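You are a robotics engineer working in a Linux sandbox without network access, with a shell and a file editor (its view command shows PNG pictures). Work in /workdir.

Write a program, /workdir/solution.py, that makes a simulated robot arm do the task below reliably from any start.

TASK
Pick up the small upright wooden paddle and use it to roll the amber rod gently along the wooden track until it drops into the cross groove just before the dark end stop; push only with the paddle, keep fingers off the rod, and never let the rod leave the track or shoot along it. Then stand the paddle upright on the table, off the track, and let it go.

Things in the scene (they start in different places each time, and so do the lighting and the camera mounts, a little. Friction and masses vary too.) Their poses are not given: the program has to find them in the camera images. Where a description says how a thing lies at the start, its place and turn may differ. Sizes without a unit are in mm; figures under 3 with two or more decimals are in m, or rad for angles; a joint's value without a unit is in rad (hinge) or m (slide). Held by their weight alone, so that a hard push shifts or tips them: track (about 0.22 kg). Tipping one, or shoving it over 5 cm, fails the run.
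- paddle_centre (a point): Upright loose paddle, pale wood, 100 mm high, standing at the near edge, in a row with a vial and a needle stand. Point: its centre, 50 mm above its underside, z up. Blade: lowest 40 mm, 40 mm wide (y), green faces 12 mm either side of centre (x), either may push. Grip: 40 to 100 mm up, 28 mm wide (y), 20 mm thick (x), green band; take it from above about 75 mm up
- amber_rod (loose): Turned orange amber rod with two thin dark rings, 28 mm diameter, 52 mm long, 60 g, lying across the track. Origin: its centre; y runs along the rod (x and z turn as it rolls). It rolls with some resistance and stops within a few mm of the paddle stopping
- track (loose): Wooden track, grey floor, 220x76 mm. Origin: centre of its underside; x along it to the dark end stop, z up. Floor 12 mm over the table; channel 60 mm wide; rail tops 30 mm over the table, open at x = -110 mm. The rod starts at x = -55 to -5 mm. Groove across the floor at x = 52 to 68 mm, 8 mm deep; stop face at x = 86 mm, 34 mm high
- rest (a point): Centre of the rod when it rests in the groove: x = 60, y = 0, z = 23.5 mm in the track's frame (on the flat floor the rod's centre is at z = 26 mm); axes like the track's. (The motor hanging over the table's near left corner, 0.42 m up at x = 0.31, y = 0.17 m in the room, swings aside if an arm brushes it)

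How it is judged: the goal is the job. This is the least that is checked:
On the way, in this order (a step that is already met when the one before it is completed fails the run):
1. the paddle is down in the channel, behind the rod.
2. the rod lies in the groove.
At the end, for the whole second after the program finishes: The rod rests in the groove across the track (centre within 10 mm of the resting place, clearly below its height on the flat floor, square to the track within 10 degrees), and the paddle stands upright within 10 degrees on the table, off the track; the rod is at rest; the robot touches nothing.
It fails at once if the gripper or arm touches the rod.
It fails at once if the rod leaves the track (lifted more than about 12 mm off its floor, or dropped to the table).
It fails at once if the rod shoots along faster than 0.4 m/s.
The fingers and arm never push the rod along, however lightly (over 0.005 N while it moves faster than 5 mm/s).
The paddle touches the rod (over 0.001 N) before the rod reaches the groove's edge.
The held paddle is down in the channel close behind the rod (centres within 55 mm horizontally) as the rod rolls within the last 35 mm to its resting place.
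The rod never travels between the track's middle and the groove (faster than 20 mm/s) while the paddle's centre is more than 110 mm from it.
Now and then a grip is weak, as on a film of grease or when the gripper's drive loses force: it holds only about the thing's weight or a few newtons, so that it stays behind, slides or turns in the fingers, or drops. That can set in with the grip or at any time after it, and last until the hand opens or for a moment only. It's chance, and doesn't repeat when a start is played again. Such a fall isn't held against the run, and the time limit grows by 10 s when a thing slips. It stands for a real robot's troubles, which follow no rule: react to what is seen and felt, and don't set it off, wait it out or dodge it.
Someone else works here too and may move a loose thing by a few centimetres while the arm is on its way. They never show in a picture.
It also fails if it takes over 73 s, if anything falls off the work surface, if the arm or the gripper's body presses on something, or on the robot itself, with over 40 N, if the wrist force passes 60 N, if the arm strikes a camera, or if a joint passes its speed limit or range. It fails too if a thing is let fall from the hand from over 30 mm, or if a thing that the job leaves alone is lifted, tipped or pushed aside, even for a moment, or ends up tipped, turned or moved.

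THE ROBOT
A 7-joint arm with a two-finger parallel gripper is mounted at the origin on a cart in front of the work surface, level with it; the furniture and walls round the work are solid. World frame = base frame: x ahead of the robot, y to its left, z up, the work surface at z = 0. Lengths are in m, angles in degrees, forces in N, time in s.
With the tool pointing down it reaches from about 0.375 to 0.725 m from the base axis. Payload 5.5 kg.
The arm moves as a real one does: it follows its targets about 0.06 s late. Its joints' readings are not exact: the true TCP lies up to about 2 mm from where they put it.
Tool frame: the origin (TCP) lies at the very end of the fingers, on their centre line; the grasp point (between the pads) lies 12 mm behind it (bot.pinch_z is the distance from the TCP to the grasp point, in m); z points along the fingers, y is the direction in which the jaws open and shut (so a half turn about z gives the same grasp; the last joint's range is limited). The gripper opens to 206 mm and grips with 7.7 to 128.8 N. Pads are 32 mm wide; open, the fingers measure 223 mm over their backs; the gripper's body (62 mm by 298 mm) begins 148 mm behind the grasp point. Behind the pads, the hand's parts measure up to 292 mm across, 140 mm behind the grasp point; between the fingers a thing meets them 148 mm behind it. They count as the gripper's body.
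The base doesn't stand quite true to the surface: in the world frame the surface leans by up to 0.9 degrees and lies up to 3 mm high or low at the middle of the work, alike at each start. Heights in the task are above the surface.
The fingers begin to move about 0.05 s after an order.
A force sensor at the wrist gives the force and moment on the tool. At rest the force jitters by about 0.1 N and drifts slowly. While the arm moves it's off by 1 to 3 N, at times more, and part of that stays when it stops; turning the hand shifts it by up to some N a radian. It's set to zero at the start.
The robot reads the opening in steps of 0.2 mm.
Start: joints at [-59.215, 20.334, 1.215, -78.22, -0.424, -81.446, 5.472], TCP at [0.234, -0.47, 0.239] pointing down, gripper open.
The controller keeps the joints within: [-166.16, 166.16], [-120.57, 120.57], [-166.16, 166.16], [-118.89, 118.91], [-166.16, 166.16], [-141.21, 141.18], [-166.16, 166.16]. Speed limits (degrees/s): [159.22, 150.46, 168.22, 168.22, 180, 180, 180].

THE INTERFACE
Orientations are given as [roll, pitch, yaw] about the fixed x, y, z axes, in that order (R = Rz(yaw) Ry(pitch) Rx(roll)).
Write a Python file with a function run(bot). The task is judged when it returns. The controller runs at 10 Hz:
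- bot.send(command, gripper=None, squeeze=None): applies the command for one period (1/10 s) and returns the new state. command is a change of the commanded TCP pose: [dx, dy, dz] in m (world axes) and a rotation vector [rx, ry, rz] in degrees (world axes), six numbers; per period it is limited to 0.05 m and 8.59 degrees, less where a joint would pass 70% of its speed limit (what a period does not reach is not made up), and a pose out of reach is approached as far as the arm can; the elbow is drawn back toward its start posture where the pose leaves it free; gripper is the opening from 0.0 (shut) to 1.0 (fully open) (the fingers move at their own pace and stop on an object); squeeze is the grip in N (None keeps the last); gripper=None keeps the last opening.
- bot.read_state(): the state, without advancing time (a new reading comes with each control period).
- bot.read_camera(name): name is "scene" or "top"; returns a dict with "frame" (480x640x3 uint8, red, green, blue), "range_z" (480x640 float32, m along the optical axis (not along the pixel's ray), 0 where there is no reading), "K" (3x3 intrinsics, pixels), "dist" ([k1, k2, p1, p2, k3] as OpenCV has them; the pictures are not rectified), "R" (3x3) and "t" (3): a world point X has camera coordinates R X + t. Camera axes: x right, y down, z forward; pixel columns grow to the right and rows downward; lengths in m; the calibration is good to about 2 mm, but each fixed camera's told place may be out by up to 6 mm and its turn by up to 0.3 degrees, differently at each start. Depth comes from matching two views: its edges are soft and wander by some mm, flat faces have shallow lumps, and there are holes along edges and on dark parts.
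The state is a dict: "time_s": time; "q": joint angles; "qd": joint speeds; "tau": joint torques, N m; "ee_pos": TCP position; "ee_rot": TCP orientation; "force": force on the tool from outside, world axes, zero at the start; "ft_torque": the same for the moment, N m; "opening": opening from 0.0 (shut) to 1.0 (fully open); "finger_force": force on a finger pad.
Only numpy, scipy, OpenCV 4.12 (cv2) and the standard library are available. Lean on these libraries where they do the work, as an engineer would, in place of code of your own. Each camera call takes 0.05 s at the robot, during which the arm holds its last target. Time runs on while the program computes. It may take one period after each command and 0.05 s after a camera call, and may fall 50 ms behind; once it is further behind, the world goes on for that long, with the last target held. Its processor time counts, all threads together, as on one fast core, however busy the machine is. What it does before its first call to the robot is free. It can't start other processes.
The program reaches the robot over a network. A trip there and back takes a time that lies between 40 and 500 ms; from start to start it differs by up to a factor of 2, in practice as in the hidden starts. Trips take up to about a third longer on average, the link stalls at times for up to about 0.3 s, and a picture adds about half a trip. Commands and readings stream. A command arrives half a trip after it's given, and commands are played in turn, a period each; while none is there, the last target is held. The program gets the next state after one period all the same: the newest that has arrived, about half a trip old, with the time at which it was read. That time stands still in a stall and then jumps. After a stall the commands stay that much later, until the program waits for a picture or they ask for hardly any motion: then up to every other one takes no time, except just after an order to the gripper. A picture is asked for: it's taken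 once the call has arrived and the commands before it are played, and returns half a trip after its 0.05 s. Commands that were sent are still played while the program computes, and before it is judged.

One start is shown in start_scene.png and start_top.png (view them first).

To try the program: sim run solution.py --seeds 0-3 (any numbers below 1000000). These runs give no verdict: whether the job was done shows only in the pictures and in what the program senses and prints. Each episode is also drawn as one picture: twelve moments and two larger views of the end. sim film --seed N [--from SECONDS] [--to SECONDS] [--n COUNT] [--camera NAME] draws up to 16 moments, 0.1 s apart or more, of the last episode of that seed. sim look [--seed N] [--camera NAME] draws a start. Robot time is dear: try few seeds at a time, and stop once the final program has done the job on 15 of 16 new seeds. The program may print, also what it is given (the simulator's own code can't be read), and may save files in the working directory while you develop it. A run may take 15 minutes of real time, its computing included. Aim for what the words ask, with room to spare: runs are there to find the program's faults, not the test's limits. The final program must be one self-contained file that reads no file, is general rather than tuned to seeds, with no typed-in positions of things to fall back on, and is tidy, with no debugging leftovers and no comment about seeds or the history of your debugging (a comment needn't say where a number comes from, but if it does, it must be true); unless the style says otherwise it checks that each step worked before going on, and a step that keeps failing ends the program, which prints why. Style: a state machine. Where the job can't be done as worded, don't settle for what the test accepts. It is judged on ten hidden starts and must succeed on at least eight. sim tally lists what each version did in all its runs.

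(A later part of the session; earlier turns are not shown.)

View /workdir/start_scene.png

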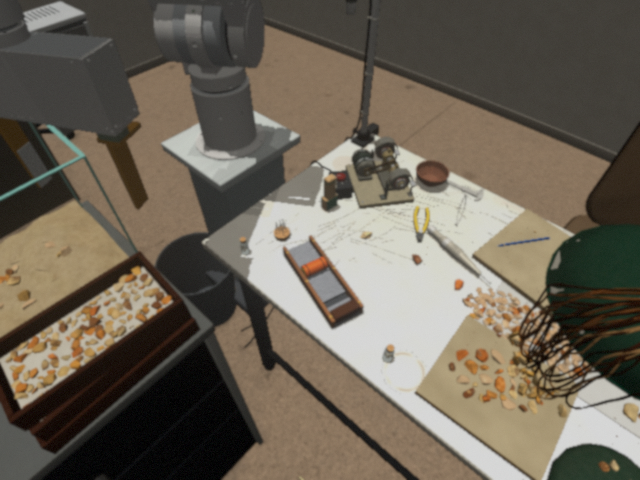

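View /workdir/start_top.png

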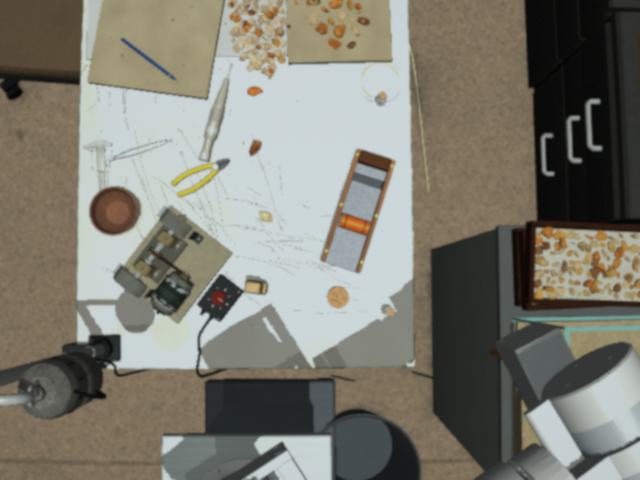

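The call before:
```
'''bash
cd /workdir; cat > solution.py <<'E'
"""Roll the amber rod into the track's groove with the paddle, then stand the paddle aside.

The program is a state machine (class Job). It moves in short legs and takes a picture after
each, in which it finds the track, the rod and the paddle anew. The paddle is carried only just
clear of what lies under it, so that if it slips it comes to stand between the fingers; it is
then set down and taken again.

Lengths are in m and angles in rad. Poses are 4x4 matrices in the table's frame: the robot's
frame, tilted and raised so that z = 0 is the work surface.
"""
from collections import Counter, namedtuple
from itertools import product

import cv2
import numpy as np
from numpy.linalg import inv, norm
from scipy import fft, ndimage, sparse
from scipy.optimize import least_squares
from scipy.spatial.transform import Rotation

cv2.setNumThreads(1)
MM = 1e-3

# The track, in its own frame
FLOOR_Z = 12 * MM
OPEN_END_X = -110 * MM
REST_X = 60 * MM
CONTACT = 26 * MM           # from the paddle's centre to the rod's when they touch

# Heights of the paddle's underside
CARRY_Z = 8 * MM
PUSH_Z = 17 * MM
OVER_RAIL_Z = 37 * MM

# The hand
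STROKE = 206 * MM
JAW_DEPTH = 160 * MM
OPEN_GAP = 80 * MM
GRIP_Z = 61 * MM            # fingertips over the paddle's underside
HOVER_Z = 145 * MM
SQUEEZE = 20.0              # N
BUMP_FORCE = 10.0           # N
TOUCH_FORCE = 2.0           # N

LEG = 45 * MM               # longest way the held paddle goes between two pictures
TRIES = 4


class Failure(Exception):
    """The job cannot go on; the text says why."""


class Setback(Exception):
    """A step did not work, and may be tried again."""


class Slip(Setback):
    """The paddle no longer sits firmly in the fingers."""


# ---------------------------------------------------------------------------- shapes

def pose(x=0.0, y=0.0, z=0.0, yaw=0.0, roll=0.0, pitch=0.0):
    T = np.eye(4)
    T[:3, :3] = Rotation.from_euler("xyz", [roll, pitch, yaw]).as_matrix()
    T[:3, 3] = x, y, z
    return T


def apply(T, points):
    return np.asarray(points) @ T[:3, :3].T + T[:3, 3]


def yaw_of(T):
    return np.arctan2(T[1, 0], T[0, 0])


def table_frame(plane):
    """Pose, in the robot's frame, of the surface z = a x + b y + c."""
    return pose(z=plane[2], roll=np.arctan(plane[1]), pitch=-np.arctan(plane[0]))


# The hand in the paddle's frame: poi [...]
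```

View /workdir/a.png

```text
      fit 6 [ 469.91  172.69 -902.88] m 0.90 [0.4  0.4  0.38] [0.43 0.4  0.33] [0. 0. 0.] 0.09s
      fit 6 [ 431.56 -116.81 -494.38] m 0.97 [0.22 0.34 0.29] [0.55 0.46 0.35] [0. 0. 0.] 0.05s
      fit 1 [ 613.79 -179.34 -493.33   -6.13    1.17   -5.69] m 0.93 [0. 0. 0.] [0. 0. 0.] [0.9  0.44 0.18] 0.22s
      fit 2 [ 605.92 -171.66 -494.98   -4.95    0.13   -0.89] m 0.91 [0. 0. 0.] [0. 0. 0.] [0.85 0.43 0.22] 0.52s
survey 1.6295785903930664 0.026165246963500977 (np.int64(0), np.float64(0.08039032431102178)) [14.42 11.31 11.31]
      fit 6 [ 465.7   167.98 -677.68] m 0.91 [0.4  0.4  0.38] [0.36 0.34 0.29] [0. 0. 0.] 0.10s
      fit 6 [ 373.57 -275.13  125.56] m 0.98 [0.18 0.24 0.21] [0.43 0.37 0.3 ] [0. 0. 0.] 0.05s
      fit 1 [ 618.45 -204.76 -483.6   -45.21    2.54    0.74] m 0.93 [0. 0. 0.] [0. 0. 0.] [0.85 0.44 0.23] 0.22s
      fit 2 [ 617.   -209.4  -482.34  -44.26    1.37    4.97] m 0.93 [0. 0. 0.] [0. 0. 0.] [0.84 0.41 0.13] 0.35s
survey 0.9826679229736328 0.02242732048034668 (np.int64(0), np.float64(0.2485962648571288)) [14.42 12.65 14.42]
      fit 6 [ 479.01  148.99 -122.91] m 0.95 [0.29 0.29 0.27] [0.34 0.32 0.27] [0. 0. 0.] 0.11s
      fit 6 [ 424.33 -139.65 -523.97] m 0.96 [0.16 0.23 0.19] [0.4  0.33 0.25] [0. 0. 0.] 0.04s
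      fit 1 [ 576.31 -188.59 -392.38  -10.53    3.04    2.57] m 0.90 [0. 0. 0.] [0. 0. 0.] [0.85 0.45 0.24] 0.31s
      fit 2 [ 580.54 -188.92 -392.56  -10.15    0.91    1.75] m 0.88 [0. 0. 0.] [0. 0. 0.] [0.82 0.38 0.  ] 0.39s
survey 1.208369255065918 0.025515317916870117 (np.int64(0), np.float64(0.04255048636545302)) [12.65 12.65 12.65]
      fit 6 [ 463.9   172.68 -708.03] m 0.93 [0.43 0.42 0.4 ] [0.41 0.38 0.33] [0. 0. 0.] 0.09s
      fit 6 [ 464.    -92.05 -237.63] m 0.97 [0.3  0.34 0.31] [0.48 0.42 0.37] [0. 0. 0.] 0.03s
      fit 1 [ 606.18 -191.71 -548.56  -16.03    2.59    9.07] m 0.93 [0. 0. 0.] [0. 0. 0.] [0.87 0.5  0.34] 0.24s
      fit 2 [ 611.75 -192.59 -547.99  -14.44    1.29    4.72] m 0.91 [0. 0. 0.] [0. 0. 0.] [0.85 0.4  0.09] 0.34s
survey 1.0254008769989014 0.030403614044189453 (np.int64(0), np.float64(0.05343971357241009)) [14.42 14.42 11.31]
      fit 6 [  474.77   146.4  -1258.43] m 0.93 [0.4  0.38 0.34] [0.38 0.35 0.29] [0. 0. 0.] 0.08s
      fit 6 [424.18 -25.8    6.95] m 0.96 [0.32 0.35 0.31] [0.45 0.38 0.31] [0. 0. 0.] 0.03s
      fit 1 [ 585.24 -171.35 -425.56  -43.64    1.66   -2.8 ] m 0.95 [0. 0. 0.] [0. 0. 0.] [0.94 0.52 0.31] 0.29s
      fit 2 [ 583.73 -167.44 -432.83  -43.87    0.37    0.27] m 0.92 [0. 0. 0.] [0. 0. 0.] [0.94 0.49 0.14] 0.53s
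survey 1.2447879314422607 0.024770498275756836 (np.int64(0), np.float64(0.15556804173213268)) [12.65  0.   12.65]
      fit 6 [  480.64   144.47 -1303.26] m 0.90 [0.36 0.34 0.31] [0.32 0.28 0.23] [0. 0. 0.] 0.17s
      fit 6 [ 381.85 -225.27 -104.73] m 0.88 [0.17 0.21 0.17] [0.32 0.25 0.18] [0. 0. 0.] 0.08s
      fit 1 [ 541.64 -174.8  -447.2   -51.81    0.2    -4.04] m 0.91 [0. 0. 0.] [0. 0. 0.] [0.92 0.46 0.19] 0.39s
      fit 2 [ 538.72 -171.69 -453.33  -52.53   -0.39   -2.19] m 0.88 [0. 0. 0.] [0. 0. 0.] [0.93 0.47 0.  ] 0.53s
survey 1.4927959442138672 0.023874759674072266 (np.int64(2), np.float64(0.6701771089073356)) [ 4.   12.65 14.42]
      fit 6 [ 483.52  145.42 -479.18] m 0.92 [0.38 0.37 0.33] [0.42 0.39 0.33] [0. 0. 0.] 0.09s
      fit 6 [ 363.48 -250.44  115.19] m 0.94 [0.28 0.34 0.3 ] [0.49 0.41 0.32] [0. 0. 0.] 0.04s
      fit 1 [ 593.11 -217.37 -246.34  -47.3     1.13   -2.68] m 0.95 [0. 0. 0.] [0. 0. 0.] [0.93 0.51 0.29] 0.27s
      fit 2 [ 589.76 -217.82 -244.18  -47.31   -0.29   -1.22] m 0.93 [0. 0. 0.] [0. 0. 0.] [0.94 0.57 0.36] 0.29s
survey 1.0303466320037842 0.025204181671142578 (np.int64(0), np.float64(0.20521184643041995)) [12. 12. 16.]
      fit 6 [  454.61   182.88 -1303.27] m 0.94 [0.46 0.44 0.41] [0.45 0.41 0.36] [0. 0. 0.] 0.11s
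      fit 6 [ 416.68 -224.41  -82.95] m 0.96 [0.23 0.26 0.24] [0.39 0.34 0.28] [0. 0. 0.] 0.04s
      fit 1 [ 589.52 -191.65 -474.71  -40.42    2.62    7.9 ] m 0.93 [0. 0. 0.] [0. 0. 0.] [0.89 0.48 0.31] 0.30s
      fit 2 [ 593.97 -193.43 -469.16  -39.73    1.23    0.35] m 0.91 [0. 0. 0.] [0. 0. 0.] [0.89 0.44 0.16] 0.52s
survey 1.3119888305664062 0.026378870010375977 (np.int64(0), np.float64(0.18644024024719058)) [12.65 14.42 12.65]
      fit 6 [ 472.53  169.   -904.21] m 0.90 [0.39 0.39 0.37] [0.43 0.4  0.33] [0. 0. 0.] 0.12s
      fit 6 [ 431.27 -116.53 -491.67] m 0.97 [0.22 0.34 0.29] [0.55 0.46 0.35] [0. 0. 0.] 0.03s
      fit 1 [ 613.88 -179.29 -493.68   -6.09    1.14   -5.44] m 0.94 [0. 0. 0.] [0. 0. 0.] [0.91 0.43 0.16] 0.30s
      fit 2 [ 605.92 -171.66 -494.98   -4.95    0.13   -0.89] m 0.91 [0. 0. 0.] [0. 0. 0.] [0.85 0.43 0.22] 0.57s
hover
      fit 3 [ 426.93 -112.14 -462.89] m 0.94 [0.2  0.3  0.25] [0.49 0.41 0.31] [0. 0. 0.] 0.05s
      fit 2 [ 609.6  -175.3  -493.64   -5.72    1.09    1.13] m 0.93 [0. 0. 0.] [0. 0. 0.] [0.91 0.43 0.16] 0.38s
down
      fit 3 [ 536.03  118.46 -854.32] m 0.92 [0.69 0.65 0.54] [0.39 0.37 0.36] [0. 0. 0.] 0.12s
      fit 3 [ 466.27  175.67 -915.59] m 0.89 [0.4  0.4  0.38] [0.44 0.4  0.34] [0. 0. 0.] 0.08s
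SETBACK no upright paddle is seen
shut
      fit 3 [-4.33 -0.08] m 1.00 [0.17 0.29 0.24] [0.58 0.53 0.45] [0. 0. 0.] 0.04s
lift
      fit 2 [ 613.29 -177.2  -493.92   -5.55    1.13   -2.87] m 0.90 [0. 0. 0.] [0. 0. 0.] [0.91 0.43 0.17] 0.41s
      fit 3 [-0.09  0.29 26.48] m 0.98 [0.16 0.28 0.23] [0.53 0.46 0.37] [0. 0. 0.] 0.03s
      fit 4 [ -0.14 -13.88  25.71] m 0.97 [0.17 0.29 0.24] [0.54 0.47 0.38] [0. 0. 0.] 0.05s
      fit 21 [ -23.46    4.6  -370.34] m 0.98 [0.17 0.29 0.24] [0.53 0.46 0.38] [0. 0. 0.] 0.20s
hop
      fit 2 [ 614.33 -177.8  -495.14   -7.76   -1.24  -10.24] m 0.82 [0. 0. 0.] [0. 0. 0.] [0.54 0.26 0.1 ] 0.24s
      fit 5 [ 0.82 -1.23 16.67] m 0.99 [0.15 0.28 0.23] [0.51 0.44 0.35] [0.58 0.29 0.12] 0.06s
      fit 7 [  0.97 -15.78  16.51] m 0.99 [0.16 0.28 0.23] [0.5  0.43 0.34] [0.58 0.29 0.12] 0.05s
      fit 42 [  -2.84  -46.36 -157.85] m 0.87 [0.37 0.37 0.39] [0.37 0.32 0.29] [0.56 0.26 0.11] 0.38s
in
      fit 2 [ 614.09 -177.65 -494.8    -7.36   -1.13  -26.96] m 0.82 [0. 0. 0.] [0. 0. 0.] [0.54 0.26 0.09] 0.22s
      fit 3 [ 0.25 -1.37 43.11] m 0.97 [0.15 0.28 0.23] [0.5  0.43 0.34] [0.55 0.25 0.  ] 0.04s
      fit 5 [  0.34 -15.58  45.06] m 0.98 [0.16 0.28 0.23] [0.5  0.43 0.34] [0.55 0.24 0.  ] 0.03s
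      fit 28 [ -24.      2.57 -368.37] m 0.98 [0.15 0.27 0.23] [0.49 0.42 0.33] [0.54 0.23 0.  ] 0.22s
mid
      fit 2 [ 613.15 -176.89 -491.25   34.53   -3.21   32.69] m 0.77 [0. 0. 0.] [0. 0. 0.] [0.56 0.26 0.  ] 0.21s
      fit 3 [ 0.02  5.74 73.11] m 0.85 [0.16 0.28 0.22] [0.52 0.47 0.38] [0.6  0.27 0.  ] 0.05s
SETBACK the paddle slid 0 mm aside and -6 mm down
end
      fit 2 [ 612.95 -176.7  -488.99   68.2    -3.45   56.6 ] m 0.80 [0. 0. 0.] [0. 0. 0.] [0.56 0.25 0.  ] 0.17s
      fit 3 [ 1.11  1.   73.93] m 0.94 [0.14 0.28 0.22] [0.5  0.44 0.34] [0.59 0.24 0.  ] 0.03s
      fit 5 [  1.11 -13.1   65.72] m 0.94 [0.14 0.28 0.22] [0.49 0.43 0.34] [0.59 0.24 0.  ] 0.05s
      fit 28 [ -41.78  -30.44 -572.32] m 0.72 [1.04 0.41 0.  ] [0.19 0.3  0.24] [0.57 0.25 0.  ] 0.17s
back
      fit 2 [ 612.64 -176.33 -487.48   61.67   -2.05  -35.65] m 0.73 [0. 0. 0.] [0. 0. 0.] [0.54 0.25 0.02] 0.15s
      fit 3 [ 0.69 -1.91 31.04] m 0.99 [0.16 0.28 0.23] [0.5  0.44 0.35] [0.48 0.12 0.  ] 0.03s
      fit 5 [  0.7  -16.04  28.4 ] m 0.99 [0.16 0.28 0.23] [0.5  0.43 0.35] [0.51 0.19 0.  ] 0.03s
      fit 28 [ -23.64    2.3  -374.77] m 0.99 [0.16 0.28 0.24] [0.49 0.43 0.35] [0.55 0.25 0.  ] 0.15s
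out
      fit 2 [ 613.95 -177.55 -493.15   60.88    0.13   -3.33] m 0.93 [0. 0. 0.] [0. 0. 0.] [0.91 0.42 0.11] 0.19s
      fit 6 [ 1.46 -1.86 31.24] m 1.00 [0.18 0.3  0.25] [0.46 0.39 0.28] [0. 0. 0.] 0.05s
      fit 7 [  1.49 -15.88  30.54] m 1.00 [0.19 0.3  0.25] [0.47 0.39 0.29] [0. 0. 0.] 0.04s
      fit 42 [ -22.8     2.02 -371.95] m 1.00 [0.18 0.29 0.25] [0.45 0.37 0.26] [0. 0. 0.] 0.25s
low
      fit 2 [ 614.13 -177.67 -493.37   60.55    0.14   -5.79] m 0.93 [0. 0. 0.] [0. 0. 0.] [0.91 0.43 0.11] 0.18s
      fit 1 [ 1.75 -2.38 37.64] m 1.00 [0.19 0.3  0.25] [0.5  0.44 0.35] [0. 0. 0.] 0.03s
      fit 3 [  1.71 -16.5   35.08] m 1.00 [0.19 0.3  0.25] [0.5  0.43 0.34] [0. 0. 0.] 0.03s
      fit 14 [ -22.75    1.6  -366.12] m 1.00 [0.18 0.3  0.25] [0.5  0.43 0.33] [0.87 0.42 0.2 ] 0.12s
set
      fit 2 [ 614.11 -177.66 -493.43   60.51    0.11   -4.4 ] m 0.93 [0. 0. 0.] [0. 0. 0.] [0.91 0.43 0.12] 0.14s
      fit 1 [ 1.9  -2.23 39.33] m 1.00 [0.18 0.3  0.25] [0.5  0.44 0.34] [0. 0. 0.] 0.03s
      fit 3 [  1.88 -16.3   35.7 ] m 1.00 [0.19 0.3  0.26] [0.51 0.44 0.36] [0. 0. 0.] 0.03s
      fit 14 [ -22.47    1.95 -359.28] m 1.00 [0.19 0.3  0.26] [0.51 0.44 0.35] [0.86 0.39 0.  ] 0.10s
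done
      fit 3 [ 667.7  -105.2  -468.19] m 0.86 [0.21 0.32 0.28] [0.5  0.42 0.32] [0. 0. 0.] 0.03s
      fit 2 [ 614.1  -177.66 -493.54   60.51    0.12   -5.36] m 0.93 [0. 0. 0.] [0. 0. 0.] [0.91 0.43 0.12] 0.15s
      fit 6 [ 475.53  151.03 -257.33] m 0.93 [0.38 0.38 0.35] [0.39 0.37 0.33] [0. 0. 0.] 0.11s
      fit 6 [ 463.96  -92.09 -219.21] m 0.96 [0.3  0.34 0.31] [0.48 0.42 0.37] [0. 0. 0.] 0.07s
      fit 1 [ 606.19 -191.73 -548.42  -16.1     2.63    8.7 ] m 0.93 [0. 0. 0.] [0. 0. 0.] [0.87 0.5  0.34] 0.22s
      fit 2 [ 611.75 -192.59 -547.99  -14.44    1.29    4.72] m 0.91 [0. 0. 0.] [0. 0. 0.] [0.85 0.4  0.09] 0.33s
hover
      fit 3 [ 466.05  -91.41 -221.09] m 1.00 [0.27 0.33 0.3 ] [0.48 0.41 0.36] [0. 0. 0.] 0.04s
      fit 2 [ 608.29 -192.41 -545.75  -15.17    3.39   -6.91] m 0.87 [0. 0. 0.] [0. 0. 0.] [0.51 0.33 0.25] 0.31s
down
      fit 3 [ 464.95  -90.05 -220.6 ] m 1.00 [0.25 0.31 0.28] [0.47 0.4  0.34] [0. 0. 0.] 0.05s
      fit 2 [ 608.32 -192.3  -545.47  -15.12    2.51   -7.47] m 0.87 [0. 0. 0.] [0. 0. 0.] [0.51 0.32 0.25] 0.39s
shut
      fit 3 [-2.23  2.67] m 1.00 [0.26 0.31 0.29] [0.48 0.41 0.35] [0. 0. 0.] 0.05s
lift
      fit 2 [ 610.54 -192.7  -545.56  -15.11    2.76   -5.38] m 0.88 [0. 0. 0.] [0. 0. 0.] [0.51 0.32 0.24] 0.37s
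      fit 3 [-0.06 -0.42 10.07] m 1.00 [0.27 0.32 0.29] [0.49 0.42 0.36] [0. 0. 0.] 0.02s
      fit 4 [  0.18 -15.13  -1.52] m 1.00 [0.27 0.32 0.3 ] [0.49 0.42 0.36] [0. 0. 0.] 0.03s
      fit 21 [ 45.62 -40.59 555.75] m 1.00 [1.   1.   0.99] [1.01 1.01 1.01] [0. 0. 0.] 0.24s
hop
      fit 2 [ 611.02 -192.98 -548.1   -15.63    2.57   -0.01] m 0.89 [0. 0. 0.] [0. 0. 0.] [0.51 0.32 0.23] 0.22s
      fit 5 [-0.98  1.1   1.81] m 0.99 [0.26 0.32 0.29] [0.5  0.43 0.37] [0.51 0.31 0.22] 0.05s
      fit 7 [ -0.92 -13.12   7.12] m 0.99 [0.26 0.32 0.29] [0.5  0.43 0.37] [0.51 0.31 0.22] 0.04s
      fit 42 [ -23.98    5.77 -393.52] m 0.99 [0.26 0.32 0.29] [0.5  0.43 0.37] [0.51 0.32 0.23] 0.39s
in
      fit 2 [ 611.13 -192.84 -548.95  -15.55    2.36   -1.68] m 0.90 [0. 0. 0.] [0. 0. 0.] [0.51 0.31 0.23] 0.23s
      fit 3 [ -0.87   1.57 -18.47] m 1.00 [0.26 0.32 0.29] [0.48 0.41 0.34] [0.51 0.31 0.22] 0.02s
      fit 5 [ -0.89 -12.63 -16.73] m 1.00 [0.26 0.32 0.29] [0.48 0.41 0.34] [0.51 0.31 0.22] 0.04s
      fit 28 [ -23.36    7.2  -413.89] m 1.00 [0.26 0.32 0.29] [0.49 0.41 0.35] [0.51 0.32 0.23] 0.20s
mid
      fit 2 [ 610.81 -192.79 -548.42   34.16   -0.57   -1.03] m 0.91 [0. 0. 0.] [0. 0. 0.] [0.53 0.31 0.21] 0.26s
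      fit 3 [ -1.86 -24.23  10.83] m 0.80 [0.48 0.3  0.22] [0.31 0.33 0.29] [0.53 0.32 0.22] 0.08s
SETBACK the paddle is not seen where it should be
end
      fit 2 [ 609.52 -191.21 -549.36   69.05   -1.7    12.64] m 0.94 [0. 0. 0.] [0. 0. 0.] [0.53 0.31 0.21] 0.23s
      fit 3 [-0.27  6.15 -4.44] m 1.00 [0.25 0.31 0.28] [0.49 0.41 0.35] [0.54 0.32 0.21] 0.08s
SETBACK the paddle slid -0 mm aside and -6 mm down
back
      fit 2 [ 611.33 -192.97 -549.11   58.98    1.84   -1.79] m 0.90 [0. 0. 0.] [0. 0. 0.] [0.52 0.31 0.22] 0.23s
      fit 3 [ -0.62  -0.29 -34.89] m 1.00 [0.24 0.31 0.28] [0.48 0.4  0.33] [0.5  0.29 0.19] 0.05s
      fit 5 [ -0.64 -14.68 -31.72] m 1.00 [0.25 0.31 0.28] [0.48 0.4  0.33] [0.5  0.29 0.19] 0.04s
      fit 28 [ -24.85    2.91 -413.17] m 1.00 [0.25 0.31 0.29] [0.48 0.4  0.34] [0.51 0.31 0.22] 0.20s
out
      fit 2 [ 610.84 -192.06 -545.6    59.81    0.93    1.97] m 0.89 [0. 0. 0.] [0. 0. 0.] [0.53 0.32 0.23] 0.19s
      fit 6 [ 0.24 -1.57  3.86] m 1.00 [0.29 0.35 0.32] [0.52 0.44 0.38] [0. 0. 0.] 0.04s
      fit 7 [  0.24 -15.77   6.82] m 1.00 [0.29 0.35 0.32] [0.53 0.45 0.39] [0. 0. 0.] 0.03s
      fit 42 [ -24.56    1.27 -397.34] m 1.00 [0.3  0.35 0.32] [0.51 0.43 0.37] [0. 0. 0.] 0.26s
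low
      fit 2 [ 610.85 -191.86 -545.15   59.83    0.33    4.66] m 0.87 [0. 0. 0.] [0. 0. 0.] [0.53 0.33 0.23] 0.20s
      fit 1 [ 0.44 -1.91 -7.27] m 1.00 [0.27 0.33 0.3 ] [0.5  0.42 0.36] [0. 0. 0.] 0.03s
      fit 3 [  0.46 -16.27  -1.87] m 1.00 [0.27 0.33 0.3 ] [0.5  0.42 0.36] [0. 0. 0.] 0.02s
      fit 14 [ -24.21    1.55 -398.29] m 1.00 [0.28 0.34 0.31] [0.5  0.42 0.35] [0.54 0.31 0.21] 0.12s
set
      fit 2 [ 610.8  -191.82 -545.04   59.82    0.3     2.31] m 0.87 [0. 0. 0.] [0. 0. 0.] [0.53 0.33 0.24] 0.33s
      fit 1 [ 0.23 -1.87 -1.14] m 1.00 [0.27 0.33 0.31] [0.5  0.42 0.36] [0. 0. 0.] 0.03s
      fit 3 [  0.19 -15.95   3.3 ] m 1.00 [0.27 0.33 0.3 ] [0.51 0.43 0.36] [0. 0. 0.] 0.02s
      fit 14 [ -24.14    2.45 -392.64] m 1.00 [0.27 0.33 0.31] [0.5  0.42 0.35] [0.54 0.31 0.21] 0.11s
done
      fit 3 [ 671.46 -123.53 -526.51] m 1.00 [0.3  0.36 0.33] [0.5  0.44 0.38] [0. 0. 0.] 0.04s
      fit 2 [ 610.71 -191.97 -544.8    59.91    1.45   -4.32] m 0.93 [0. 0. 0.] [0. 0. 0.] [0.53 0.33 0.24] 0.30s
```

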